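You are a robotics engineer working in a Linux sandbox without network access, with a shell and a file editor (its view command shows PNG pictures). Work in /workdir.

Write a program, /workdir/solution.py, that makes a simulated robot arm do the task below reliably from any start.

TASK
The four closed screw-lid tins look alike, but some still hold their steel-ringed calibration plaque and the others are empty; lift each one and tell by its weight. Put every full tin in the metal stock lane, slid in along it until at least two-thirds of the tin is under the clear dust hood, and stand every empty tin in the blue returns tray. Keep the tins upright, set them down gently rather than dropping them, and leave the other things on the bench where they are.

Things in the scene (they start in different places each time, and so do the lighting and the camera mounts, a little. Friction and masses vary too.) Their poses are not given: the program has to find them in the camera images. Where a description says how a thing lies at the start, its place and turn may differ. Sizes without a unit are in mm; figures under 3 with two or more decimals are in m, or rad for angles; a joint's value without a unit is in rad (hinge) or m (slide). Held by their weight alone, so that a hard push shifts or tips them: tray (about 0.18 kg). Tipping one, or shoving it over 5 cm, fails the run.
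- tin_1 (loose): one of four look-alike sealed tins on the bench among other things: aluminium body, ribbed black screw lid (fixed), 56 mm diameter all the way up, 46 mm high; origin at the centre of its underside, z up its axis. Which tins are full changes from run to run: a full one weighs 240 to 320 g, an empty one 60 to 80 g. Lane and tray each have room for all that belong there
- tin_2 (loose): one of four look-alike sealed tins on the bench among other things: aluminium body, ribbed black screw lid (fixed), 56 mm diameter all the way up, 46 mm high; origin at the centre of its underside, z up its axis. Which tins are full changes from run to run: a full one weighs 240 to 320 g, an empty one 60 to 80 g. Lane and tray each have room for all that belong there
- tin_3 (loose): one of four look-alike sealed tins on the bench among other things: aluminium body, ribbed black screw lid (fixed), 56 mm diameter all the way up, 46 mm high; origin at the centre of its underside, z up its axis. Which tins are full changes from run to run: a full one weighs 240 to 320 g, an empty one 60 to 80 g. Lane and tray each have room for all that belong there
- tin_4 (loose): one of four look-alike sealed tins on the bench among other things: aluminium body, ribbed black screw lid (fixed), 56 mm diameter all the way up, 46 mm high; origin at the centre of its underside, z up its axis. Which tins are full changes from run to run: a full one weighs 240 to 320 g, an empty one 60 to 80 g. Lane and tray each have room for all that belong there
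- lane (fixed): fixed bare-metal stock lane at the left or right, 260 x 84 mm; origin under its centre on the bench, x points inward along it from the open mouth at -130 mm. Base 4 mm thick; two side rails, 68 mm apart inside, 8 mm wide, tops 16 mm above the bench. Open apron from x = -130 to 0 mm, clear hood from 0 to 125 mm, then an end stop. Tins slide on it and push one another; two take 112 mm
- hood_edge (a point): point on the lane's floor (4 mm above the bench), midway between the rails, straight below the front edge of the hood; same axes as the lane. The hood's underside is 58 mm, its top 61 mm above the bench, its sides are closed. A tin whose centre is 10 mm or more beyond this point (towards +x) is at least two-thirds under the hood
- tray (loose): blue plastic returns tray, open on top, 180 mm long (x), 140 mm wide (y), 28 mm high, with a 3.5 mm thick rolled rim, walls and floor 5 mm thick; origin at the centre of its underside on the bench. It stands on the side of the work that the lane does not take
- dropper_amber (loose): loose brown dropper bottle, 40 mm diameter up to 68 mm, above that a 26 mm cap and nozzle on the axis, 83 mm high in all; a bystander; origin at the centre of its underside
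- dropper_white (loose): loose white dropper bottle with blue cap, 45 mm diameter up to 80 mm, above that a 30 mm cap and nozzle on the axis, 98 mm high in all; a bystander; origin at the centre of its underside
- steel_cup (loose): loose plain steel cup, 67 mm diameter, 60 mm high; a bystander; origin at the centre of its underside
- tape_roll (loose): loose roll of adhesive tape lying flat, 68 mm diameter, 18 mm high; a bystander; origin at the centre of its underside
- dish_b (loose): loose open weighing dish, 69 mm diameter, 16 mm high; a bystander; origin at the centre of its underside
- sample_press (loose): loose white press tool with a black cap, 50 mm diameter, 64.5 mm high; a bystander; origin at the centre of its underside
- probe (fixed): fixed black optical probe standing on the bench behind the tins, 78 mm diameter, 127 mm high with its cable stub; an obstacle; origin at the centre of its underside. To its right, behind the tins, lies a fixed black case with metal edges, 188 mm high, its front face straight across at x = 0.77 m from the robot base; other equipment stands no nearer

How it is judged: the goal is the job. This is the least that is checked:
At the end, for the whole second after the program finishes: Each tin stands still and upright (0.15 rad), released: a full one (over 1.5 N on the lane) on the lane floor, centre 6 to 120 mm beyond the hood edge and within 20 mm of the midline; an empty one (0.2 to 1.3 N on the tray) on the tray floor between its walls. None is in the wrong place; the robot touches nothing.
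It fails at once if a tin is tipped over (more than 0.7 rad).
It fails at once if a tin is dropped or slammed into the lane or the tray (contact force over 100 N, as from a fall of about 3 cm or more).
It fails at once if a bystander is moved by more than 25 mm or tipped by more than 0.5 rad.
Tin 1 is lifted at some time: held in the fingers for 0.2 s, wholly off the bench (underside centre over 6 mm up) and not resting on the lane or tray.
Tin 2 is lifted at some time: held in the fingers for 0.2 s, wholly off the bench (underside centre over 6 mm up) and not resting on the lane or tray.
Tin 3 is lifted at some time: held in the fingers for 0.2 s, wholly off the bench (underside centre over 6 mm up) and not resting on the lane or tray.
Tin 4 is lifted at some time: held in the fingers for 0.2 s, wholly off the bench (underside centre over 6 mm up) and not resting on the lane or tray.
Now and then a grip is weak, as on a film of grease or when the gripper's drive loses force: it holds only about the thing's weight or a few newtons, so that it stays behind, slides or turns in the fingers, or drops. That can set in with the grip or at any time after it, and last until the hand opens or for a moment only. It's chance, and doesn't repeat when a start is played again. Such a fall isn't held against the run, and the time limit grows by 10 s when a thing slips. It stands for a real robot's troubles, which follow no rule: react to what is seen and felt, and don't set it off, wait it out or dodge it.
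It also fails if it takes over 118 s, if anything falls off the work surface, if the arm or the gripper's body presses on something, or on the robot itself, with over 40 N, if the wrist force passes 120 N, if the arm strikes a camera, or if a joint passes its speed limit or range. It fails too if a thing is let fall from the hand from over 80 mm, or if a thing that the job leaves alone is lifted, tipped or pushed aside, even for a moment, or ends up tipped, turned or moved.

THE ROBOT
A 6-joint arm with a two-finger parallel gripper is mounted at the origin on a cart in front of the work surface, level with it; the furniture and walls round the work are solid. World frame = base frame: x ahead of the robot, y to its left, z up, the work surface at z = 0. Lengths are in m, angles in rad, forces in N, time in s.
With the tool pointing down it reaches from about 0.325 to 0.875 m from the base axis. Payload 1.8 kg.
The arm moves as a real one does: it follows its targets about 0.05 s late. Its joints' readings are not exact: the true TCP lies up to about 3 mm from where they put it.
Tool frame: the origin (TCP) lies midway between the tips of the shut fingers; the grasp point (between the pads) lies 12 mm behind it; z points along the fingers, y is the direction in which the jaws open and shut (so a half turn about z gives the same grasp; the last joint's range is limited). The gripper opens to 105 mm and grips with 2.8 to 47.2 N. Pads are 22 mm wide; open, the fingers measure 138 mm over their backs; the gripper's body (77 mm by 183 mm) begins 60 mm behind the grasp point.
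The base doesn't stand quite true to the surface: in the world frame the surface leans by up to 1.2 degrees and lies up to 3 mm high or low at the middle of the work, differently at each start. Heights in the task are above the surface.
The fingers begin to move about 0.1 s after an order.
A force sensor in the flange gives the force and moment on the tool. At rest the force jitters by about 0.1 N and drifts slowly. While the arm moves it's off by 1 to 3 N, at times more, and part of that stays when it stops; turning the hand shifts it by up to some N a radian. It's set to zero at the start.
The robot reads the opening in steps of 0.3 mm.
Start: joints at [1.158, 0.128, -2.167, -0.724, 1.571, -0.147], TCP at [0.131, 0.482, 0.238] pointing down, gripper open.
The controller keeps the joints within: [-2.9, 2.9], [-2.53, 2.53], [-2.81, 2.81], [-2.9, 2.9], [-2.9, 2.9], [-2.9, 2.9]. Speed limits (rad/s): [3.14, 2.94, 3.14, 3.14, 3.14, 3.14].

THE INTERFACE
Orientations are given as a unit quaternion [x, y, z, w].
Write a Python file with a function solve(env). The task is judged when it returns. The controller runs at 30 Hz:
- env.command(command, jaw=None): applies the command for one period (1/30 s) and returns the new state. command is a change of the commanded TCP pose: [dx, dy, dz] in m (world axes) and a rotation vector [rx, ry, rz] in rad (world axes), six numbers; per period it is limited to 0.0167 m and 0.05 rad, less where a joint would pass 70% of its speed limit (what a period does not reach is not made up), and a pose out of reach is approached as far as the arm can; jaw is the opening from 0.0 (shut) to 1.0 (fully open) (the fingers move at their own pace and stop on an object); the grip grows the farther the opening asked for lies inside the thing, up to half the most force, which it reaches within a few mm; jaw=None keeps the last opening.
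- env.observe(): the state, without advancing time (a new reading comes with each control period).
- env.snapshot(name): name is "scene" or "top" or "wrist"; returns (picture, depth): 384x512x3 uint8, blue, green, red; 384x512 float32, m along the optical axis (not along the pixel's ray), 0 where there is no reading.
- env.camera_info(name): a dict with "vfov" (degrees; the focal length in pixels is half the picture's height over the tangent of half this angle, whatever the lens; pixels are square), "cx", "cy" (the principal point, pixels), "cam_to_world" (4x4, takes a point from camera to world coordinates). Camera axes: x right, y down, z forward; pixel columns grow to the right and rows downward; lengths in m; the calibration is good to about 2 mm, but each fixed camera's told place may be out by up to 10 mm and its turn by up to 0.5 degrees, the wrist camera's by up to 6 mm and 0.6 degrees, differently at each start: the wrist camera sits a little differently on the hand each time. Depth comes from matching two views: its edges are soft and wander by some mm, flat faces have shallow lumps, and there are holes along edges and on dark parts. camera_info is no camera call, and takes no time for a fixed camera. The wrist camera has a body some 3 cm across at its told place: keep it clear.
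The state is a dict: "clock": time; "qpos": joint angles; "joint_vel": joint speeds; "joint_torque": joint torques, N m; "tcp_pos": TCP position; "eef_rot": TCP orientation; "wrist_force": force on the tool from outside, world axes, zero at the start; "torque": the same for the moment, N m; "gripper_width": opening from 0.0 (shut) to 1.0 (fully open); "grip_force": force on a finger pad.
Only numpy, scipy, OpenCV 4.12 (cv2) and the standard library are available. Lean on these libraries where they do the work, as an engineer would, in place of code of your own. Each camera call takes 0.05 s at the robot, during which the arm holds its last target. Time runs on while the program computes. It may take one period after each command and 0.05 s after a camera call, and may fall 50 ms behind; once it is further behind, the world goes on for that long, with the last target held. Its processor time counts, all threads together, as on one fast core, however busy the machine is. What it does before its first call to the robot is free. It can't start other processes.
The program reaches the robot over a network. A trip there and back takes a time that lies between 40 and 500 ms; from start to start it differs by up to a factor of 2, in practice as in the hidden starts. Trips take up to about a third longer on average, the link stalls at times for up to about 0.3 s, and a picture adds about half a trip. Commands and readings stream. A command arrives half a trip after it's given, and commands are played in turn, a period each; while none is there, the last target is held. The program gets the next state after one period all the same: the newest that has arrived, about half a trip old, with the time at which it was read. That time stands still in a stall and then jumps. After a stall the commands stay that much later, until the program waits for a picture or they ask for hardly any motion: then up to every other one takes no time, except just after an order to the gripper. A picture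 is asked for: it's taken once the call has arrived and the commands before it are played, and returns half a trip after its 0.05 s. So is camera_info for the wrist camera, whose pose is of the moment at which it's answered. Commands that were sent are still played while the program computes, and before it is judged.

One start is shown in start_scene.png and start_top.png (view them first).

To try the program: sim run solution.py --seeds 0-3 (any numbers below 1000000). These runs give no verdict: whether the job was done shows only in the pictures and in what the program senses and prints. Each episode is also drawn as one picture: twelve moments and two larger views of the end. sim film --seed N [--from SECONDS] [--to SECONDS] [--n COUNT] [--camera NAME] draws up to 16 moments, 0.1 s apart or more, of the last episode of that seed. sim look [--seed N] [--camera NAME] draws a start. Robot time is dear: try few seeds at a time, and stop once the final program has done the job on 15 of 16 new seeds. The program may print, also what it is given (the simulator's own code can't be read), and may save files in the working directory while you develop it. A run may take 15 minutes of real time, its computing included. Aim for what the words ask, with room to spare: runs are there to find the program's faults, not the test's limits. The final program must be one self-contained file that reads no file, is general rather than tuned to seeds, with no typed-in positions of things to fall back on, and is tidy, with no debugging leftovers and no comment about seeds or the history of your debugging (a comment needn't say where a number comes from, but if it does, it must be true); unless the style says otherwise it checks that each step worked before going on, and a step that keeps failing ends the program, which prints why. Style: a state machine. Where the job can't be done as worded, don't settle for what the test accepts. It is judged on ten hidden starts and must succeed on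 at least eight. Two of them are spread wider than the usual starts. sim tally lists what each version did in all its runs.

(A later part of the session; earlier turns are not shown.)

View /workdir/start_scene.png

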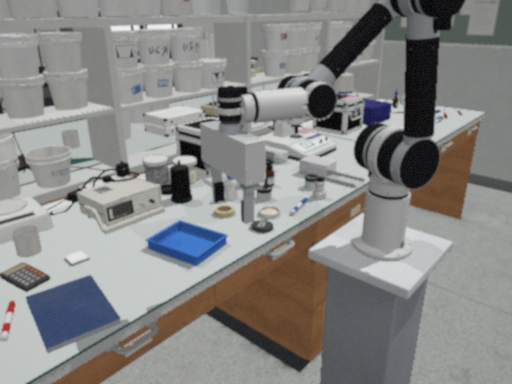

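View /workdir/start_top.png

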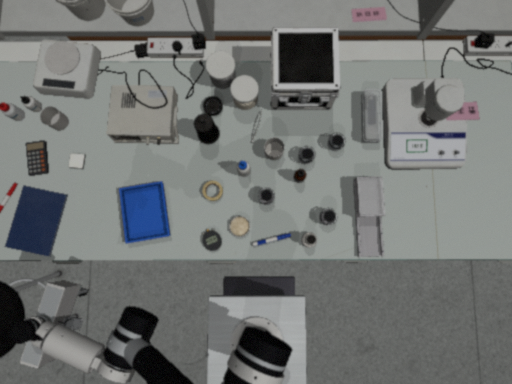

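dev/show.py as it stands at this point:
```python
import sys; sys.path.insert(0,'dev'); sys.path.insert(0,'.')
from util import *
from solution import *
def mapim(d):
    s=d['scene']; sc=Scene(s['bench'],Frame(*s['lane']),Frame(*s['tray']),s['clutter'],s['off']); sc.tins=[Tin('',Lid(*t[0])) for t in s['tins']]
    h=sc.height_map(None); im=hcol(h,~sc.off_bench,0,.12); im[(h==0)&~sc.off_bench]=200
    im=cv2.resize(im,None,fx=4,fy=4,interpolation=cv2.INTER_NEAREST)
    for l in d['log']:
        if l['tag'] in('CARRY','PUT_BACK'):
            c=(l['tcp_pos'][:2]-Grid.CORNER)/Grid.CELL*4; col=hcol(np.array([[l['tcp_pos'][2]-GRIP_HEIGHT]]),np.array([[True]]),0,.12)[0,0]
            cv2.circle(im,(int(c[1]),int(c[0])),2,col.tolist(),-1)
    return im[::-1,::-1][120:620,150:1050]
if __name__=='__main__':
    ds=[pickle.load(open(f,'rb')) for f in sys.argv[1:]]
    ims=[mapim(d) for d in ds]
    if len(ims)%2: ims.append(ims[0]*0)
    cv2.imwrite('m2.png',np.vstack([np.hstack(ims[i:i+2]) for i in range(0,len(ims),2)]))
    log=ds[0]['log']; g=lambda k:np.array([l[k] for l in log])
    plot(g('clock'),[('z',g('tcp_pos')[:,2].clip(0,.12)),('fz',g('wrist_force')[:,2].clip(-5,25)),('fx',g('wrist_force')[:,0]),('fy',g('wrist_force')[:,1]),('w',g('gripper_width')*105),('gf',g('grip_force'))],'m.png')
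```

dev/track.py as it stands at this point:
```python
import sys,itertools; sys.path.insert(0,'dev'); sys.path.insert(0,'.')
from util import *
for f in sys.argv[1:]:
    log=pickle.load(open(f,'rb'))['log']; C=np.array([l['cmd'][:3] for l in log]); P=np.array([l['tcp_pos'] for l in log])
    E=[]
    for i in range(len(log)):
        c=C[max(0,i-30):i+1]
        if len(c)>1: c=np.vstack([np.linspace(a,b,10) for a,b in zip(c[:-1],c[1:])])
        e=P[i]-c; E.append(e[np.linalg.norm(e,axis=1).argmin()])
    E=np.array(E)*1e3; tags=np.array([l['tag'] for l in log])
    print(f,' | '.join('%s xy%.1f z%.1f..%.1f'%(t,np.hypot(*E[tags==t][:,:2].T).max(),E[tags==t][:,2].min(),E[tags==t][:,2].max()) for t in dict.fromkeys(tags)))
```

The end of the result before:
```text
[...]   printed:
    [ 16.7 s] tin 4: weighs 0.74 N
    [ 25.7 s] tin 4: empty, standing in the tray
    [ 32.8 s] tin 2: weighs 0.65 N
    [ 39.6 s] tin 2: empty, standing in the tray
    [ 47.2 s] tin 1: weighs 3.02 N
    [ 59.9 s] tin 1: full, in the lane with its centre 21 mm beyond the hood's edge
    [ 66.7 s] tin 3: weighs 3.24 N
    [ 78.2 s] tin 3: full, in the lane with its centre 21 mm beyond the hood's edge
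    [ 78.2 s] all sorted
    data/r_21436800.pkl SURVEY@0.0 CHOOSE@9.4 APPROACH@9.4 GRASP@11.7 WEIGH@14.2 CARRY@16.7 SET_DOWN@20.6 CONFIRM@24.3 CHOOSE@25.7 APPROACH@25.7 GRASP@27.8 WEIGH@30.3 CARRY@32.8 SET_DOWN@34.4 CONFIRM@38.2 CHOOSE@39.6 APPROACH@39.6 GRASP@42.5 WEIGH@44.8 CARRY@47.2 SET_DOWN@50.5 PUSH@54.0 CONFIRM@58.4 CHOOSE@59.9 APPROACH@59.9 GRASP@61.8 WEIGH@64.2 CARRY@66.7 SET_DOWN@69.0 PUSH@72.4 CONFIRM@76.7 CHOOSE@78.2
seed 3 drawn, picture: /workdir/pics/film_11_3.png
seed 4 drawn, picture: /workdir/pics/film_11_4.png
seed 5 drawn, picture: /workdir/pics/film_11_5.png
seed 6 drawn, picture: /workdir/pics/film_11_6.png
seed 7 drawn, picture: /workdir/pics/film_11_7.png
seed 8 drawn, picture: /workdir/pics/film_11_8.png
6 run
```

```bash
cd /workdir; python3 dev/show.py data/r_21429226.pkl data/r_21427741.pkl data/r_21427733.pkl data/r_21427928.pkl data/r_21437155.pkl data/r_21436800.pkl; python3 dev/track.py data/r_2142* data/r_2143*; cat > dev/ends.py <<'E'
import sys,cv2,numpy as np
ims=[cv2.imread(f)[675:,:] for f in sys.argv[1:]]
ims=[np.hstack([cv2.resize(i[:,:600],(400,300),interpolation=cv2.INTER_AREA),cv2.resize(i[110:330,700:1110],(560,300),interpolation=cv2.INTER_CUBIC)]) for i in ims]
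for i,f in zip(ims,sys.argv[1:]): cv2.putText(i,f.split('/')[-1],(5,290),0,.6,(0,0,255),2)
if len(ims)%2: ims.append(ims[0]*0)
cv2.imwrite('m3.png',np.vstack([np.hstack(ims[i:i+2]) for i in range(0,len(ims),2)]))
E
python3 dev/ends.py pics/film_11_*.png; python3 - <<'E'
import pickle,numpy as np,cv2
d=pickle.load(open('/workdir/data/r_21429226.pkl','rb'))
for l in d['log'][::3]:
    if 66.4<l['clock']<72.5: print(l['tag'],round(l['clock'],2),(l['cmd'][2]*1e3).round(1),(l['tcp_pos'][2]*1e3).round(1),l['wrist_force'].round(1),round(l['gripper_width']*105,1),round(l['grip_force'],1))
cv2.imwrite('/workdir/m4.png',np.hstack([p['im'] for p in d['pics'] if 64<p['s']['clock']<79.5]))
E
```

View /workdir/m2.png

View /workdir/m3.png

View /workdir/m4.png

```text
data/r_21427733.pkl SURVEY xy3.0 z-7.7..6.0 | APPROACH xy6.4 z-4.3..4.7 | GRASP xy4.5 z-2.6..2.2 | WEIGH xy3.8 z-0.1..3.3 | CARRY xy6.4 z-7.9..2.1 | SET_DOWN xy3.5 z-5.1..2.3 | CONFIRM xy4.3 z-1.8..5.6 | PUSH xy5.2 z-3.4..3.2
data/r_21427741.pkl SURVEY xy3.4 z-7.9..9.4 | APPROACH xy8.8 z-7.6..3.1 | GRASP xy4.6 z-3.2..1.8 | WEIGH xy3.4 z-0.1..3.1 | CARRY xy6.6 z-8.8..7.6 | SET_DOWN xy4.6 z-5.3..5.2 | CONFIRM xy4.3 z-3.1..5.5 | PUSH xy3.6 z-2.5..4.1
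data/r_21427928.pkl SURVEY xy2.8 z-7.2..5.8 | APPROACH xy5.9 z-4.9..1.8 | GRASP xy4.1 z-1.7..2.3 | WEIGH xy3.5 z-0.1..2.7 | CARRY xy8.6 z-7.3..2.6 | SET_DOWN xy4.8 z-4.4..1.2 | CONFIRM xy5.3 z-3.4..5.4 | PUSH xy5.4 z-3.6..3.2
data/r_21429226.pkl SURVEY xy3.6 z-7.5..8.5 | APPROACH xy8.7 z-5.9..4.6 | GRASP xy4.6 z-1.2..2.2 | WEIGH xy3.5 z-0.3..2.7 | CARRY xy6.6 z-8.7..2.3 | SET_DOWN xy4.6 z-4.9..2.2 | CONFIRM xy4.7 z-1.4..5.3 | PUSH xy2.6 z-1.1..3.8 | PUT_BACK xy2.6 z-1.6..1.3
data/r_21436800.pkl SURVEY xy3.5 z-8.9..5.8 | APPROACH xy6.0 z-7.3..4.9 | GRASP xy4.1 z-2.7..2.3 | WEIGH xy4.3 z-0.1..3.1 | CARRY xy5.4 z-5.1..7.0 | SET_DOWN xy3.1 z-1.9..4.1 | CONFIRM xy4.1 z-3.1..5.3 | PUSH xy4.0 z-2.8..2.7
data/r_21437155.pkl SURVEY xy3.3 z-7.8..5.1 | APPROACH xy6.1 z-6.7..4.3 | GRASP xy4.9 z-2.8..1.8 | WEIGH xy3.4 z-0.3..2.8 | CARRY xy5.7 z-7.3..6.3 | SET_DOWN xy3.3 z-1.8..5.3 | CONFIRM xy4.5 z-3.3..5.5 | PUSH xy4.0 z-3.3..3.0
GRASP 66.46 22.8 22.6 [1.2 0.1 0.7] 76.0 0.0
GRASP 66.54 22.8 22.6 [ 1.3 -0.4  1. ] 76.0 0.0
GRASP 66.65 22.8 22.6 [1.5 0.  0.5] 76.0 0.0
GRASP 66.75 22.8 22.9 [1.7 0.1 0.1] 76.0 0.0
GRASP 66.85 22.8 23.7 [ 1.4  0.5 -0. ] 69.5 0.0
GRASP 66.94 22.8 23.9 [ 1.7  1.2 -0.5] 55.3 23.7
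WEIGH 67.05 23.0 23.9 [ 1.6 -0.2 -0.3] 55.3 23.6
WEIGH 67.14 24.8 23.9 [ 1.4 -0.4 -0.5] 55.3 23.6
WEIGH 67.25 28.8 23.9 [ 1.4 -0.7 -0.6] 55.3 23.6
WEIGH 67.34 33.3 25.1 [ 1.3 -0.1 -1.1] 55.3 23.6
WEIGH 67.46 37.8 30.0 [ 2.  -0.6 -0.4] 55.3 23.6
WEIGH 67.55 42.3 35.2 [ 2.2 -0.1  0.1] 55.3 23.6
WEIGH 67.66 46.8 40.9 [2.4 0.4 0.2] 55.3 23.6
WEIGH 67.76 50.8 45.3 [ 1.2 -0.8 -0.8] 55.3 23.6
WEIGH 67.83 52.7 48.0 [ 1.4 -0.4  0.1] 55.3 23.6
WEIGH 67.96 52.8 52.1 [ 1.9 -0.8 -0.8] 55.3 23.6
WEIGH 68.06 52.8 54.8 [ 1.8 -0.4 -0. ] 55.3 23.6
WEIGH 68.14 52.8 55.1 [ 1.9 -0.9 -1.3] 55.3 23.6
WEIGH 68.25 52.8 55.0 [ 1.5 -0.5 -1.1] 55.3 23.6
WEIGH 68.36 52.8 54.9 [ 1.6 -0.6 -0.8] 55.3 23.6
WEIGH 68.46 52.8 54.9 [ 1.4 -0.6 -0.7] 55.3 23.6
WEIGH 68.56 52.8 54.8 [ 1.2 -0.5 -0.4] 55.3 23.6
WEIGH 68.66 52.8 54.9 [ 1.6 -0.7 -0.6] 55.3 23.6
WEIGH 68.74 52.8 54.8 [ 1.6 -0.4 -0.6] 55.3 23.6
WEIGH 68.85 52.8 54.9 [ 1.2 -1.  -0.7] 55.3 23.6
WEIGH 68.96 52.8 54.9 [ 1.3 -0.5 -0.6] 55.6 5.2
PUT_BACK 69.41 52.8 53.8 [ 1.2 -1.  -1. ] 55.3 23.6
PUT_BACK 69.5 52.7 53.6 [ 2.1 -1.  -1.3] 55.3 23.6
PUT_BACK 69.61 50.8 53.6 [ 1.9 -0.6 -1.2] 55.3 23.6
PUT_BACK 69.71 46.8 53.6 [ 1.7 -0.8 -0.9] 55.3 23.6
PUT_BACK 69.81 42.5 51.8 [ 1.8 -0.8 -0.7] 55.3 23.6
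PUT_BACK 69.91 39.8 47.4 [ 1.6 -1.5 -0.6] 55.3 23.6
PUT_BACK 69.98 39.3 43.5 [ 1.7 -1.1 -0.5] 55.3 23.6
PUT_BACK 70.11 39.3 38.1 [ 0.9 -0.6 -0.8] 55.3 23.6
PUT_BACK 70.19 38.3 37.6 [ 1.5 -0.2  0.2] 55.3 23.6
PUT_BACK 70.31 35.5 37.8 [ 2.1 -0.5 -0.2] 55.3 23.6
PUT_BACK 70.41 34.0 38.4 [ 1.2 -0.6 -0.4] 55.3 23.6
PUT_BACK 70.51 33.8 37.9 [ 2.  -0.7 -0.3] 55.3 23.6
PUT_BACK 70.58 33.0 35.7 [ 1.4 -0.9 -0.8] 55.3 23.6
PUT_BACK 70.7 32.0 33.4 [ 1.4 -0.3 -0.7] 55.3 23.6
PUT_BACK 70.81 31.0 33.5 [ 1.6 -0.1 -0.4] 55.3 23.6
PUT_BACK 70.9 30.0 32.9 [ 1.3 -0.1 -0.3] 55.3 23.6
PUT_BACK 70.99 29.1 32.2 [ 1.3 -0.3  0.2] 55.3 23.6
PUT_BACK 71.11 28.8 31.0 [ 0.3 -0.2  1.8] 55.3 23.6
PUT_BACK 71.21 28.8 30.9 [-0.2  0.6  7.4] 55.3 23.6
PUT_BACK 71.3 29.7 30.9 [-0.4  0.5  8.8] 55.3 23.6
PUT_BACK 71.41 30.9 30.9 [-0.4  0.4  8.6] 55.3 23.6
PUT_BACK 71.5 30.9 30.9 [-0.2  0.8  8.5] 55.3 23.6
PUT_BACK 71.58 30.9 30.9 [-0.4  0.4  8.6] 55.3 23.6
PUT_BACK 71.7 30.9 30.9 [0.9 0.5 6.1] 55.6 5.9
PUT_BACK 71.78 30.9 30.7 [ 1.4 -0.8  0.1] 62.1 0.0
PUT_BACK 71.89 31.1 30.4 [ 2.4 -0.4  0.2] 64.9 0.0
PUT_BACK 72.0 34.3 29.9 [ 2.  -0.4  0.1] 64.9 0.0
PUT_BACK 72.08 44.3 30.0 [ 1.6 -0.4  0.1] 64.9 0.0
PUT_BACK 72.21 60.9 32.3 [ 2.1 -0.1 -0.5] 64.9 0.0
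PUT_BACK 72.31 77.9 39.4 [ 2.4  0.6 -0.4] 64.9 0.0
PUT_BACK 72.41 88.5 55.1 [ 1.4  0.8 -1.2] 64.9 0.0
PUT_BACK 72.47 92.0 68.6 [ 1.2 -0.1  0.9] 64.9 0.0
```

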